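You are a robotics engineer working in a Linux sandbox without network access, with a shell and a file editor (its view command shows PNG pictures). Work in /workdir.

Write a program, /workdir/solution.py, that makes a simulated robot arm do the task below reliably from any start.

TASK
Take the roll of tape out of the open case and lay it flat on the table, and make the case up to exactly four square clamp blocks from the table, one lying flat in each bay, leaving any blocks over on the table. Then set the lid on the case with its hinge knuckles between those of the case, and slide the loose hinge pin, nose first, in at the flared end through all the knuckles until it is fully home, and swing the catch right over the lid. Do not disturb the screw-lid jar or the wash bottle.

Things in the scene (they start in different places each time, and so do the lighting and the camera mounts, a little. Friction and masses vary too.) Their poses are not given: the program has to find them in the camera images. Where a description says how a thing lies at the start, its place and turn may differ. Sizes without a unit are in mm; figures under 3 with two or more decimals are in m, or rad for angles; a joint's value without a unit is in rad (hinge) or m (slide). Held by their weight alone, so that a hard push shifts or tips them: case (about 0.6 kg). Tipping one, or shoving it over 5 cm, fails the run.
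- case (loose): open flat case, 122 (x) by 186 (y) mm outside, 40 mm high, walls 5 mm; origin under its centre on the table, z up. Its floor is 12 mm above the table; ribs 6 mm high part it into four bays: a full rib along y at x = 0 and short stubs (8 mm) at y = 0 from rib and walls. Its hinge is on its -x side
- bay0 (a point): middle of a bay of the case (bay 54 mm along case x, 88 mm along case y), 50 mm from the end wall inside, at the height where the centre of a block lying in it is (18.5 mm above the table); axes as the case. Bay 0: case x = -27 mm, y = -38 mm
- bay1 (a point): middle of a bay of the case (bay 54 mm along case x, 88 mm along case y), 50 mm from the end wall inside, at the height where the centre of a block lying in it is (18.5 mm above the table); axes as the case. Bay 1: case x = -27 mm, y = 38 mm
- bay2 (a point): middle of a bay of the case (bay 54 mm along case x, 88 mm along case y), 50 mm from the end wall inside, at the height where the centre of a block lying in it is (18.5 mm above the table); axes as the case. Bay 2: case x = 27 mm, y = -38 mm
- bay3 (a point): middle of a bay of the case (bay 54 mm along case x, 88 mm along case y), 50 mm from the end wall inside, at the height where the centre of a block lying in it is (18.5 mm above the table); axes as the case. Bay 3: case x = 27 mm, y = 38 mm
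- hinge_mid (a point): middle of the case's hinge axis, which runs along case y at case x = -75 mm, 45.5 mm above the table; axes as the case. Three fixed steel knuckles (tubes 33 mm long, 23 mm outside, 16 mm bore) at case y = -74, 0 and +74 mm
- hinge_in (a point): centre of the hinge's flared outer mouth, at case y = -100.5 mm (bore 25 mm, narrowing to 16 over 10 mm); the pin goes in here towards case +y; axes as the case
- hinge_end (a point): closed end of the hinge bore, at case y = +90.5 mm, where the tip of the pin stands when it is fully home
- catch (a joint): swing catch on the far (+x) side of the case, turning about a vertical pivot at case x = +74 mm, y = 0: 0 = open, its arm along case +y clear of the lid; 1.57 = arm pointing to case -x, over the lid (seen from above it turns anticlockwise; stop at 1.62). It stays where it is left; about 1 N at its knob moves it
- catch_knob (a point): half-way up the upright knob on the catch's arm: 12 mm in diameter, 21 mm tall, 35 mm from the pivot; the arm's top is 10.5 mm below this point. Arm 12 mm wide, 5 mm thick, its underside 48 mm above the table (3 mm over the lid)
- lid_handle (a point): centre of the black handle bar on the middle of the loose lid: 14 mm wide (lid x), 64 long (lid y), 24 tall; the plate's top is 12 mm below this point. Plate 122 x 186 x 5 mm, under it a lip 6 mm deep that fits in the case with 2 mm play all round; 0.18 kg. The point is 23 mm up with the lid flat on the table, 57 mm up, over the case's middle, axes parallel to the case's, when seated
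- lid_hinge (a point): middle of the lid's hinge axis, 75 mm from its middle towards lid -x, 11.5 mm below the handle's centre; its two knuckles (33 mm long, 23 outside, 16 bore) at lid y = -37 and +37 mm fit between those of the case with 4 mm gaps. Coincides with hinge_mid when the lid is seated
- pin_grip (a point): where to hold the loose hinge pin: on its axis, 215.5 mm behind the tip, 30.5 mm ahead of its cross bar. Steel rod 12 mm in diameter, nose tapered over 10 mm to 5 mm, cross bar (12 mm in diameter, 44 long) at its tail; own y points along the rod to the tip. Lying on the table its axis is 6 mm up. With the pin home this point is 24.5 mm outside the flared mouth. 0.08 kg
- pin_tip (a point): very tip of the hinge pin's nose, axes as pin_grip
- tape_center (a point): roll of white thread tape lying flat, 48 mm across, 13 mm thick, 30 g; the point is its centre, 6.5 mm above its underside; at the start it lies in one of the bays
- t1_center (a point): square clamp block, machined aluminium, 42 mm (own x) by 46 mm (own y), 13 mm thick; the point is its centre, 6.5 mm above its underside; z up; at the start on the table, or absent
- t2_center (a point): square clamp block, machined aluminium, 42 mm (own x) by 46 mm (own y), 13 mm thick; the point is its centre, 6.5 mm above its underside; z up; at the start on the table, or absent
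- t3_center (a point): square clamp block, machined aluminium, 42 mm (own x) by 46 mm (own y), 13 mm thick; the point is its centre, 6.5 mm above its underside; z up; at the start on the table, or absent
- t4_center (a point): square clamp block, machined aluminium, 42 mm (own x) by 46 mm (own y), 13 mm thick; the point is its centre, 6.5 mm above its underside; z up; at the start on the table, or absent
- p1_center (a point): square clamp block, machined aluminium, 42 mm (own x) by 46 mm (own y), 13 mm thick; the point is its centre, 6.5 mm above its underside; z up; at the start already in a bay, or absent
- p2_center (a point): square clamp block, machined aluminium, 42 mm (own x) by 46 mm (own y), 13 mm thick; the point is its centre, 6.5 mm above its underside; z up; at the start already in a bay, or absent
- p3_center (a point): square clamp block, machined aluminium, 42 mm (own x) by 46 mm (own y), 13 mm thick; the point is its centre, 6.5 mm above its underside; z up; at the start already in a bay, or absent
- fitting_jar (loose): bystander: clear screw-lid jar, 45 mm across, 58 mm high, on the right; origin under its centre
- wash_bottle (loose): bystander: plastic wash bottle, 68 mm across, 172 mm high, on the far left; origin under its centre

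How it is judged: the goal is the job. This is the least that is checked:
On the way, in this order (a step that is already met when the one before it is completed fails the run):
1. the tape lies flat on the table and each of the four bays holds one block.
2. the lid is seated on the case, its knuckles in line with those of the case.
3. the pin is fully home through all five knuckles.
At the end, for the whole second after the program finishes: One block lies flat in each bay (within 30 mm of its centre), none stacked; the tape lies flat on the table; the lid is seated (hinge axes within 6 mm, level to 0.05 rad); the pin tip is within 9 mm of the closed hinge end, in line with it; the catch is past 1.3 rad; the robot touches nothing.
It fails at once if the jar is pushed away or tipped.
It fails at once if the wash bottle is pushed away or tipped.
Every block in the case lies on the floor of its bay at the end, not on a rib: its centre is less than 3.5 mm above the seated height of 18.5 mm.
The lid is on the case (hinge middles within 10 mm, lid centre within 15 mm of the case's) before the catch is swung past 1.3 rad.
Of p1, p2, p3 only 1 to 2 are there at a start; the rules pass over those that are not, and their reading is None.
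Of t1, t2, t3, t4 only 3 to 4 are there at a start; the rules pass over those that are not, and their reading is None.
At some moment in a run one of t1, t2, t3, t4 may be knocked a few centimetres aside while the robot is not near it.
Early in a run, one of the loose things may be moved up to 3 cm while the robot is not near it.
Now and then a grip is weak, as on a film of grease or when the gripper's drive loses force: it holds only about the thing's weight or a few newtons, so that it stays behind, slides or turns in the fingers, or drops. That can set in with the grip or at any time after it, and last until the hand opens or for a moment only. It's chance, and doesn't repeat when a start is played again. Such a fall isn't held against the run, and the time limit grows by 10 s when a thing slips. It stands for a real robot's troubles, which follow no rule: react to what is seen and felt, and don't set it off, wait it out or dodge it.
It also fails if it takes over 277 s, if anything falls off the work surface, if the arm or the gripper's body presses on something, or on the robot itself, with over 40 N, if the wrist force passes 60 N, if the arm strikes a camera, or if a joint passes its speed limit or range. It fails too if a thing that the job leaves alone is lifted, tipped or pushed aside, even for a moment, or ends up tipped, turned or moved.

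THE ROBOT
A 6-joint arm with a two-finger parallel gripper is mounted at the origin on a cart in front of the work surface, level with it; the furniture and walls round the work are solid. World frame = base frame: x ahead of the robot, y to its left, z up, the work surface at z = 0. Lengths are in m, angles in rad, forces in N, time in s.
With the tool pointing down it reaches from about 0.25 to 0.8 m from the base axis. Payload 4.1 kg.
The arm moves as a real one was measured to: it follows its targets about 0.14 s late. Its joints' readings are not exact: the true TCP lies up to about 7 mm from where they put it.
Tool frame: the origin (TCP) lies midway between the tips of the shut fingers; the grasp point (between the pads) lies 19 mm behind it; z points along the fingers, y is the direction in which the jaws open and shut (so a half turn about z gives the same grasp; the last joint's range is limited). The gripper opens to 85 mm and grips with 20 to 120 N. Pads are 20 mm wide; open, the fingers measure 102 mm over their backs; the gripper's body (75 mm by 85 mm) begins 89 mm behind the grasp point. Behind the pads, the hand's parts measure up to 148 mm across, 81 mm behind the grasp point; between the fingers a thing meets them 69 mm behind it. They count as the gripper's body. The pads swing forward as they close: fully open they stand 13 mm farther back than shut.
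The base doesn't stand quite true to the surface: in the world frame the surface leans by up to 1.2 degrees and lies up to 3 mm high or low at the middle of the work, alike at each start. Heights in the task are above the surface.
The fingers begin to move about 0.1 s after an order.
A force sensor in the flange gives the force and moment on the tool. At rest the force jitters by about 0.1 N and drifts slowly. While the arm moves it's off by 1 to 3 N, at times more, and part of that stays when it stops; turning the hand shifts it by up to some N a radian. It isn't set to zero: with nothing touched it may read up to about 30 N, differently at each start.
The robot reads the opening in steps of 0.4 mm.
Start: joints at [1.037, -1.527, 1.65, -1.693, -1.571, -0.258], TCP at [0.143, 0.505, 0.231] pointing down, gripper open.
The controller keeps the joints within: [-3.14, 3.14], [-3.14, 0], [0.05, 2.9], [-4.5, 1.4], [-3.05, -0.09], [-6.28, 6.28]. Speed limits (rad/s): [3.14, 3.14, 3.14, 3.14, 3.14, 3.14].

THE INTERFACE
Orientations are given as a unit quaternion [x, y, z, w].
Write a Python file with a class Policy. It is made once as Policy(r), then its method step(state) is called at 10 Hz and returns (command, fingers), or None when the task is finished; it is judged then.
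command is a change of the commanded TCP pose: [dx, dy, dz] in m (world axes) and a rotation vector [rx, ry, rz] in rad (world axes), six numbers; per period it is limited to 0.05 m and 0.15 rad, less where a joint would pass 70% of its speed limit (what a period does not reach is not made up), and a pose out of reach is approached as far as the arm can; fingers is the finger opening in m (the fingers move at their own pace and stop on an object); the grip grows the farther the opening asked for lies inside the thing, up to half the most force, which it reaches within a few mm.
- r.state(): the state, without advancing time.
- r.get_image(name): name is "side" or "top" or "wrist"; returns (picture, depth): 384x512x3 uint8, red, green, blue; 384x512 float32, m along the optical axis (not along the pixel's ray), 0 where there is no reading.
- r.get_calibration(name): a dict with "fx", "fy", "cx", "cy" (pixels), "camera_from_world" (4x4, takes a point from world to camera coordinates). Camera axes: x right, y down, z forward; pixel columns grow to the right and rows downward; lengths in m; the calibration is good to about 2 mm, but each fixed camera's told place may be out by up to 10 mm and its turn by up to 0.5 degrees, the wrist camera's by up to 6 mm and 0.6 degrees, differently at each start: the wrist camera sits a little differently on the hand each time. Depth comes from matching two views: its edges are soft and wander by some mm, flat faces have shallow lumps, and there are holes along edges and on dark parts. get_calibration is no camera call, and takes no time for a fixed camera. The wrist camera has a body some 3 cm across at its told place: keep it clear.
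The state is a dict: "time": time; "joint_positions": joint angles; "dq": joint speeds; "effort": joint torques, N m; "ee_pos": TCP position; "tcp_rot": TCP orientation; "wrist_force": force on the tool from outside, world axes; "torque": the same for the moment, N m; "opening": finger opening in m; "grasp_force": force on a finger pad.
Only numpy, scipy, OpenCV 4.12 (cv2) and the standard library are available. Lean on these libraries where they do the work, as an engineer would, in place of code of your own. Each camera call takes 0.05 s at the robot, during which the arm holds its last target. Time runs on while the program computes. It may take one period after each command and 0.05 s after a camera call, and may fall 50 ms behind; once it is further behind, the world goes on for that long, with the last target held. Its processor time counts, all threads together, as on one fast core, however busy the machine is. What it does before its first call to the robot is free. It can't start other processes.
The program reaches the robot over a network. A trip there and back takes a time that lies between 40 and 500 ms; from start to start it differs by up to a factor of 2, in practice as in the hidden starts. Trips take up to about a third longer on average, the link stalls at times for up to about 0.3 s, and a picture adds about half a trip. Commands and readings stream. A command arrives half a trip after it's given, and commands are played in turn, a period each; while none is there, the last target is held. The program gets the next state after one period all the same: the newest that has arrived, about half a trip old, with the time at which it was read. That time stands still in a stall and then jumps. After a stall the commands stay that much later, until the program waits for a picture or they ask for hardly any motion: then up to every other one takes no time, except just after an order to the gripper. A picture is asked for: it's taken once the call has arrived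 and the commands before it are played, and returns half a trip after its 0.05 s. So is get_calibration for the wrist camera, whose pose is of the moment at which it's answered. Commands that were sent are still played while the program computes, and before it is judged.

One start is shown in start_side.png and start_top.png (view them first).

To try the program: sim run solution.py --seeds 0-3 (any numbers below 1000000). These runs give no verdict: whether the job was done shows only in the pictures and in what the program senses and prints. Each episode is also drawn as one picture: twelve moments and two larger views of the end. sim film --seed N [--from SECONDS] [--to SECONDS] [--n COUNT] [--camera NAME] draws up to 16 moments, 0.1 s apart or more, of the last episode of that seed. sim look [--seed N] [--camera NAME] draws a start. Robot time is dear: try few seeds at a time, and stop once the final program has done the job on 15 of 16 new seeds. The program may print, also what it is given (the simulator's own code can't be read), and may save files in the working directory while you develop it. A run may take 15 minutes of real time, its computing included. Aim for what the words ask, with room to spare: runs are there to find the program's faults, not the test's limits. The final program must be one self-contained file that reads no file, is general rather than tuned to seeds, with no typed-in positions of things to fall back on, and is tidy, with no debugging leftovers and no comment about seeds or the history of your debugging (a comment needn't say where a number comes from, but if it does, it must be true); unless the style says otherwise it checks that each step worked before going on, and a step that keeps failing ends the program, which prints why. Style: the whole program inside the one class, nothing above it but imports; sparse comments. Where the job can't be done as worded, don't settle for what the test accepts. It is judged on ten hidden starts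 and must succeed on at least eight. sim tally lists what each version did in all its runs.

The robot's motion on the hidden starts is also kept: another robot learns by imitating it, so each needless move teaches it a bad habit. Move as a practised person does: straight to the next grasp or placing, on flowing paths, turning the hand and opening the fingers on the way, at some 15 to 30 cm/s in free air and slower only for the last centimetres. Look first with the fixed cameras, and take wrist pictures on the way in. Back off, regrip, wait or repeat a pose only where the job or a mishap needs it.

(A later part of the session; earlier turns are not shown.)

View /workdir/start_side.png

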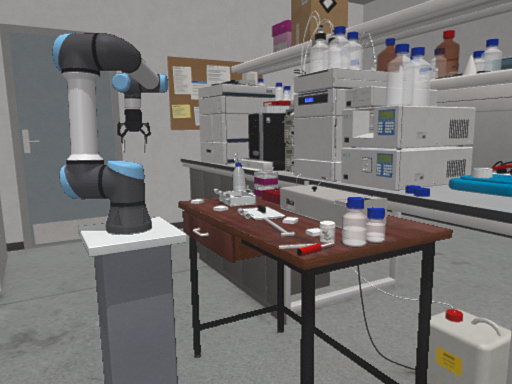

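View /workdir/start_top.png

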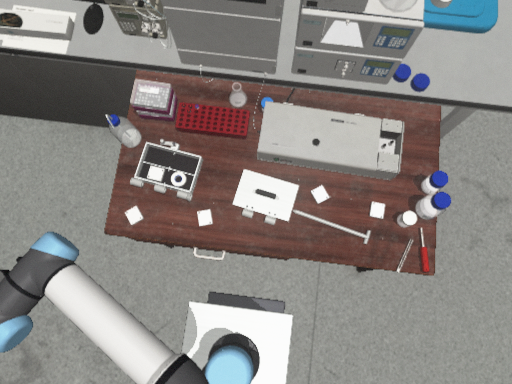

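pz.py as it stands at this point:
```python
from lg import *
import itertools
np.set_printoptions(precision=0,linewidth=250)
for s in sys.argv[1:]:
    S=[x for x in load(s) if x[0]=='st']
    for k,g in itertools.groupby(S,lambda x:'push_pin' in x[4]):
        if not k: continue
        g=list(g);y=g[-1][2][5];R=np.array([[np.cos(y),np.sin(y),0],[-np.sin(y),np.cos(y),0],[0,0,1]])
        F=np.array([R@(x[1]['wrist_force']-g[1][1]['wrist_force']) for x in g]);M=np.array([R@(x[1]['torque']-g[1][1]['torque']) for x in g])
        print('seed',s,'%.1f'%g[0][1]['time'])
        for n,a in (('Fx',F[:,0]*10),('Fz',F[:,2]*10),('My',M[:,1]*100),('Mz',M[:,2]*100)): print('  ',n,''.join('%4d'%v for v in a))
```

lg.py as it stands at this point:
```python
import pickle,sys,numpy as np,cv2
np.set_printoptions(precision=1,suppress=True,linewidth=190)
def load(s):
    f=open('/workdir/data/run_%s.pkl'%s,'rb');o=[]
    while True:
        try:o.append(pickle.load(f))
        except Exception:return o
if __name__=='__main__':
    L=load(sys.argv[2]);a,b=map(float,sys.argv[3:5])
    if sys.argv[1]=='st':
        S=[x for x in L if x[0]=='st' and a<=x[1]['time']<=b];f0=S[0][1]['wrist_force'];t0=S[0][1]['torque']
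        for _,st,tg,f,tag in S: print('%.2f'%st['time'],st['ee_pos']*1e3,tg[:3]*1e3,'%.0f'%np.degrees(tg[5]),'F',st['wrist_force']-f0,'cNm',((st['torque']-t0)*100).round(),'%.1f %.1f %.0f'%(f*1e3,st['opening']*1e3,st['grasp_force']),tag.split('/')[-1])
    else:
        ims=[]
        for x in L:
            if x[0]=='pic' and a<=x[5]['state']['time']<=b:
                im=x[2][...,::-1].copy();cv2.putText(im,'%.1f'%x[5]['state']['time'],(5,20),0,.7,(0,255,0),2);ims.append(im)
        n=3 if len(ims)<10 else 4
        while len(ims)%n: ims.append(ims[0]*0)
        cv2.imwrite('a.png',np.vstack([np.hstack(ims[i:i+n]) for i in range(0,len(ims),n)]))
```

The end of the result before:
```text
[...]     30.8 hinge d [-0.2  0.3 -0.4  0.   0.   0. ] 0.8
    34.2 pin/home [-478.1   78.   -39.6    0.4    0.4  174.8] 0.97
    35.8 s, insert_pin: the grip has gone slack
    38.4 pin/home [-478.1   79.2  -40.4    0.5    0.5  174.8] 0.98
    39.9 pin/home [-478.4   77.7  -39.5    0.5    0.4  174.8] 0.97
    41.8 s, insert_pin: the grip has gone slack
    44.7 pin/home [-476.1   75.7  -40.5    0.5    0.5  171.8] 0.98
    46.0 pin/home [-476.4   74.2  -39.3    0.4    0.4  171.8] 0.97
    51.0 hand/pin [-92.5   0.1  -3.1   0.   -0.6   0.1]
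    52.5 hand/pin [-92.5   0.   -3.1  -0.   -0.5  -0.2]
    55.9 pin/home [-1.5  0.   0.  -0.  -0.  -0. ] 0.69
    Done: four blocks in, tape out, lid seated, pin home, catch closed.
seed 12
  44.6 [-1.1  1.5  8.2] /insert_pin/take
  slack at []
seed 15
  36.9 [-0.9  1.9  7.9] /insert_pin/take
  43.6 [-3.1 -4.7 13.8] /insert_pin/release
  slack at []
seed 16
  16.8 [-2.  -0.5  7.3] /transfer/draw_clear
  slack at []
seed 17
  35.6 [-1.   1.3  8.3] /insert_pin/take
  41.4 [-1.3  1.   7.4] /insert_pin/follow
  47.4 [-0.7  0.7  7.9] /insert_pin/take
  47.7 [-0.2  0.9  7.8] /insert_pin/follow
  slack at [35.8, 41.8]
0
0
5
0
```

```bash
cd /workdir; python3 pz.py 15 17 13; grep -A3 "40.9 hand" dev/o15.txt;grep closed dev/o15.txt; python3 lg.py st 15 42.9 44 | cut -c1-150; python3 lg.py st 13 41.9 47.4 | cut -c1-70 | awk 'NR%5==0'; python3 lg.py st 17 35.5 38.5 | cut -c1-150 | awk 'NR%2==0'; python3 lg.py pic 15 39 51; cp a.png b.png; python3 lg.py pic 16 15 31
```

View /workdir/b.png

View /workdir/a.png

```text
seed 15 39.2
   Fx    5   0   3  -4  -1   0   4  -4   7   2  -3  -4  -7   2  -4  -4  -3   0   1   0   5  -5  -1  -7 -10   4  -3 -11  -1  -8  -3  -1 -13  -8 -11 -15 -25 -23 -43 -48
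   Fz    1   0   3   3   7   9  -5   1  -1   5   0   4  16   5  12   8   8   8  14   7   9   1  14  16  15   8  19  14  16  20  17  18  24  15  25  42  60  79 106 149
   My   -5   0   1   0   1   1   0  -2   0   0   1   0   1 -13 -13 -10  -8  -8  -5  -6  -9  -9 -11 -10  -9  -8  -7 -11  -9  -5  -6  -7  -6  -4  -2  10  24  42  69 106
   Mz    0   0  -1  -1  -2  -1  -2  -1  -2   5   6  13  13  13  13  12  13  12  12  14  13  11  13  11  12  12  11  13  11  10  13  12  13  10  12  10  12  16   7   9
seed 15 48.5
   Fx    3   0   8   5   6  10   3   6   0  -4  -3  -8 -10
   Fz   -1   0  -1   0  -1  -1  -6  -4  -6  -5 -10  12   4
   My    0   0 -16 -18 -15 -15 -11 -11   7   7   6   3   3
   Mz    0   0   1   1   1   0   2   1   0   2   0   2   0
seed 17 50.8
   Fx   -3   0  -2   0  -2  -2   3  -1  -3  -3 -10 -13   0  -6  -6  -8 -11 -12 -16  -1  -1  -4 -18  -7   5  12   2  -6   2   3  -6   0   2  -5  -7  -8  -7  -9 -15  -3  -1
   Fz   -4   0  -2  -2  -5   6   0   1   7   3  -5  -2  -1   6   2   1   1   3   5   3  15   1   4   8   7  -2   2   7  16  11   4  -9  -1   1  -2   0   6  -8   6  10   2
   My   -2   0   0   0   3   1   2  -1   0  -1  -2  -3   4  -1   0   3   5   4   5   5   0   0  21   1   2   1   1   1   0   3   0   0   0   1   1   1   0  -2  -2  -1  -3
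   Mz   -1   0   0   0   0   1   1   0   0   0  -2  -3   8  12  13  11  13  12   9   8   5   4  10   4   4   3   3   0   0   0   0   1   0   0   0   0  -1  -1   0   0   0
seed 13 51.6
   Fx    0   0  -1   0  -2  -2   0  -7  -6 -11  -4  -2   3   5  -4  -6  -4  -3  -7  -1  -3 -10   0   2  -2   0   4   5  -3  -4 -11  -5  -1  -9 -13 -11   1   8  -8  -4  -2
   Fz    1   0   0   0   3   6   2   3   8   8   2   0   6   9   3   6   7   9   8  -4   3  15   7   2  -8  -3   9  12   3   0  -6  16  -1  -6  -3  -1   4   5   2  11   2
   My    0   0   1   2   2   3   3   1   3   2   2  13   6   6   8   9  10  11  10   7   5   6   6   6   5   6   5   5   2   4   3   2   1   0   2   0   3   3   2   0   0
   Mz   -3   0  -1  -2  -1  -2  -1   1   0   0  -1  11  18  19  16  18  18  18  14  13  13  11  10  10   8   6   6   4   2   2   2   1   0   0   0  -2   0   0   0   0   0
    40.9 hand/pin [-92.5  -0.    0.9   0.    0.5  -0.7]
    43.6 BUMP /insert_pin/push_pin
    44.2 lid/case [-2.3  2.2 44.6 -0.1  0.1  0.4] hand/lid [ -73.  -140.    -2.3    0.3   -0.2   89.7] 0.76
    44.2 closed [537.1 291.3  10.3   0.2  -1.5  -8.1] catch -0.01
    44.2 closed [537.1 291.3  10.3   0.2  -1.5  -8.1] catch -0.01
    45.7 closed [539.1 291.3  11.    0.3  -1.5  -8.5] catch 0.04
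    50.3 closed [537.8 292.2  10.4   0.2  -1.5  -8.7] catch 0.04
    52.1 closed [540.5 290.9  10.5   0.4  -1.5  -8.5] catch 0.02
    Done: four blocks in, tape out, lid seated, pin home, catch closed.
42.96 [438.7 129.9  48.8] [442.4 155.1  49.2] 82 F [0. 0. 0.] cNm [0. 0. 0.] 4.0 5.1 59 push_pin
43.05 [439.6 136.6  49. ] [443.4 162.1  49.3] 82 F [-1.4 -0.2  1.7] cNm [-10.  17.  -2.] 4.0 5.1 60 push_pin
43.15 [440.7 143.9  49.1] [444.3 167.9  49.4] 82 F [-1.2 -1.2  3.5] cNm [-22.  37.  -0.] 4.0 5.1 60 push_pin
43.26 [442.  151.7  49.3] [444.9 172.   49.4] 82 F [-3.5 -0.8  5.4] cNm [-39.  47.   4.] 4.0 5.1 60 push_pin
43.36 [443.3 158.6  49.7] [445.3 174.3  49.5] 82 F [-2.4 -2.9  8.1] cNm [-68.  34.  -6.] 4.0 5.1 60 push_pin
43.45 [444.2 164.3  49.9] [444.  162.3  50. ] 82 F [-3.2 -3.3 12.4] cNm [-98.  83.  -3.] 4.0 5.1 60 push_pin
43.56 [445.2 169.5  50.1] [444.  162.3  50. ] 82 F [-2.3 -4.1 12.9] cNm [-105.   57.  -10.] 46.0 5.1 61 release
43.66 [445.6 171.7  50.3] [444.  162.3  50. ] 82 F [-1.5  1.7 11.4] cNm [20. 34. -8.] 46.0 5.1 60 release
43.76 [444.8 166.9  50.3] [444.  162.3  50. ] 82 F [0.9 2.5 4.1] cNm [ 44. -29.  -9.] 46.0 5.1 60 release
43.86 [444.2 163.4  50.1] [444.  162.3  50. ] 82 F [ 1.2  1.7 -1.8] cNm [-12. -44. -16.] 46.0 16.0 0 release
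43.96 [444.  162.5  50. ] [444.  162.3  51.4] 82 F [ 2.1  2.  -2.4] cNm [ -9. -46. -17.] 46.0 31.3 0 follow
42.42 [545.2 229.7  70.1] [537.4 202.2  74.5] 242 F [ 0.8 -0.3  1.4] c
42.92 [531.8 182.2  74.6] [522.4 149.3  74.5] 207 F [-0.5 -1.7 -0.5] c
43.42 [516.5 128.4  74.6] [507.3  96.5  74.5] 171 F [-2.5 -6.1 -1.1] c
43.92 [502.   77.4  74.6] [492.3  43.6  74.5] 136 F [-6.  -4.2  0.9] c
44.42 [486.7  23.6  74.6] [477.3  -9.2  74.5] 100 F [-7.5 -3.4 -1. ] c
44.92 [471.7 -29.2  74.6] [462.2 -62.1  74.5] 65 F [-9.4  0.3 -1.1] cN
45.42 [456.9 -81.2  74.6] [ 447.2 -114.9   74.5] 29 F [-7.9  3.9 -0. ]
45.92 [ 441.6 -134.9   74.6] [ 432.2 -167.8   74.5] -6 F [-6.4  2.9  0
46.42 [ 426.6 -187.7   74.6] [ 417.1 -220.6   74.5] -42 F [-3.6  5.3  
46.92 [ 413.  -235.2   74.5] [ 411.1 -241.8   74.5] -56 F [-1.4  2.3 -
35.62 [ 390.  -172.1    5.6] [ 389.8 -171.9    5.2] 263 F [-1.3  1.3  7.5] cNm [36. 25. -2.] 4.0 5.9 61 take
35.82 [ 389.9 -172.     5.4] [ 389.8 -171.9    6.9] 263 F [-0.4 -0.2 -0.5] cNm [-5. -3. -0.] 4.0 11.3 5 
36.02 [ 389.8 -171.9    6.2] [ 389.8 -171.9    8.3] 263 F [-0.3 -0.2 -1.2] cNm [-6. -7.  1.] 4.0 10.9 9 
36.22 [ 389.7 -171.9    7.3] [ 389.7 -171.9    9. ] 263 F [-0.3 -0.3 -1.6] cNm [ -7. -10.   2.] 4.0 10.9 9 
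36.42 [ 389.7 -171.9    8.6] [ 389.7 -171.9    9. ] 263 F [-0.2 -0.  -1.1] cNm [-7. -8. -1.] 24.0 10.9 9 release
36.62 [ 389.8 -171.9    9. ] [ 389.7 -171.9   10.5] 263 F [-0.4 -0.1 -1.1] cNm [-4. -9. -0.] 24.0 23.5 0 follow
36.83 [ 389.7 -171.9    9.2] [ 389.5 -171.9   27.8] 263 F [-0.5  0.3 -1. ] cNm [-5. -8.  0.] 24.0 23.9 0 follow
37.02 [ 389.5 -171.8   15.7] [ 389.  -171.8   60.9] 263 F [-0.4 -0.1 -1.6] cNm [-3. -8.  1.] 24.0 23.9 0 follow
37.23 [ 389.3 -171.9   39.8] [ 388.5 -171.8   95.5] 263 F [-0.5  0.1 -2.3] cNm [-5. -9. -0.] 24.0 23.9 0 follow
37.42 [ 389.  -172.    73.3] [ 387.2 -177.   130.6] 263 F [-0.1  0.5 -3.2] cNm [ -3. -10.   1.] 24.0 23.9 0 follow
37.62 [ 388.4 -173.2  108. ] [ 383.3 -201.7  163.4] 263 F [ 0.3  0.1 -0.8] cNm [ -2. -13.   0.] 85.0 23.9 0 follow
37.82 [ 386.4 -184.8  141.6] [ 380.3 -221.8  177.2] 263 F [ 1.  -0.  -0.9] cNm [ 4. -7. -2.] 85.0 36.0 0 follow
38.02 [ 382.4 -210.4  169.2] [ 380.  -223.6  178. ] 263 F [-0.5  0.2 -0.8] cNm [-14.  -5.  -3.] 85.0 67.3 0 look
38.23 [ 380.2 -222.3  177.2] [ 380.2 -222.1  176.6] 263 F [-0.3 -0.  -0.5] cNm [-11.  -7.  -3.] 85.0 84.8 0 follow
```

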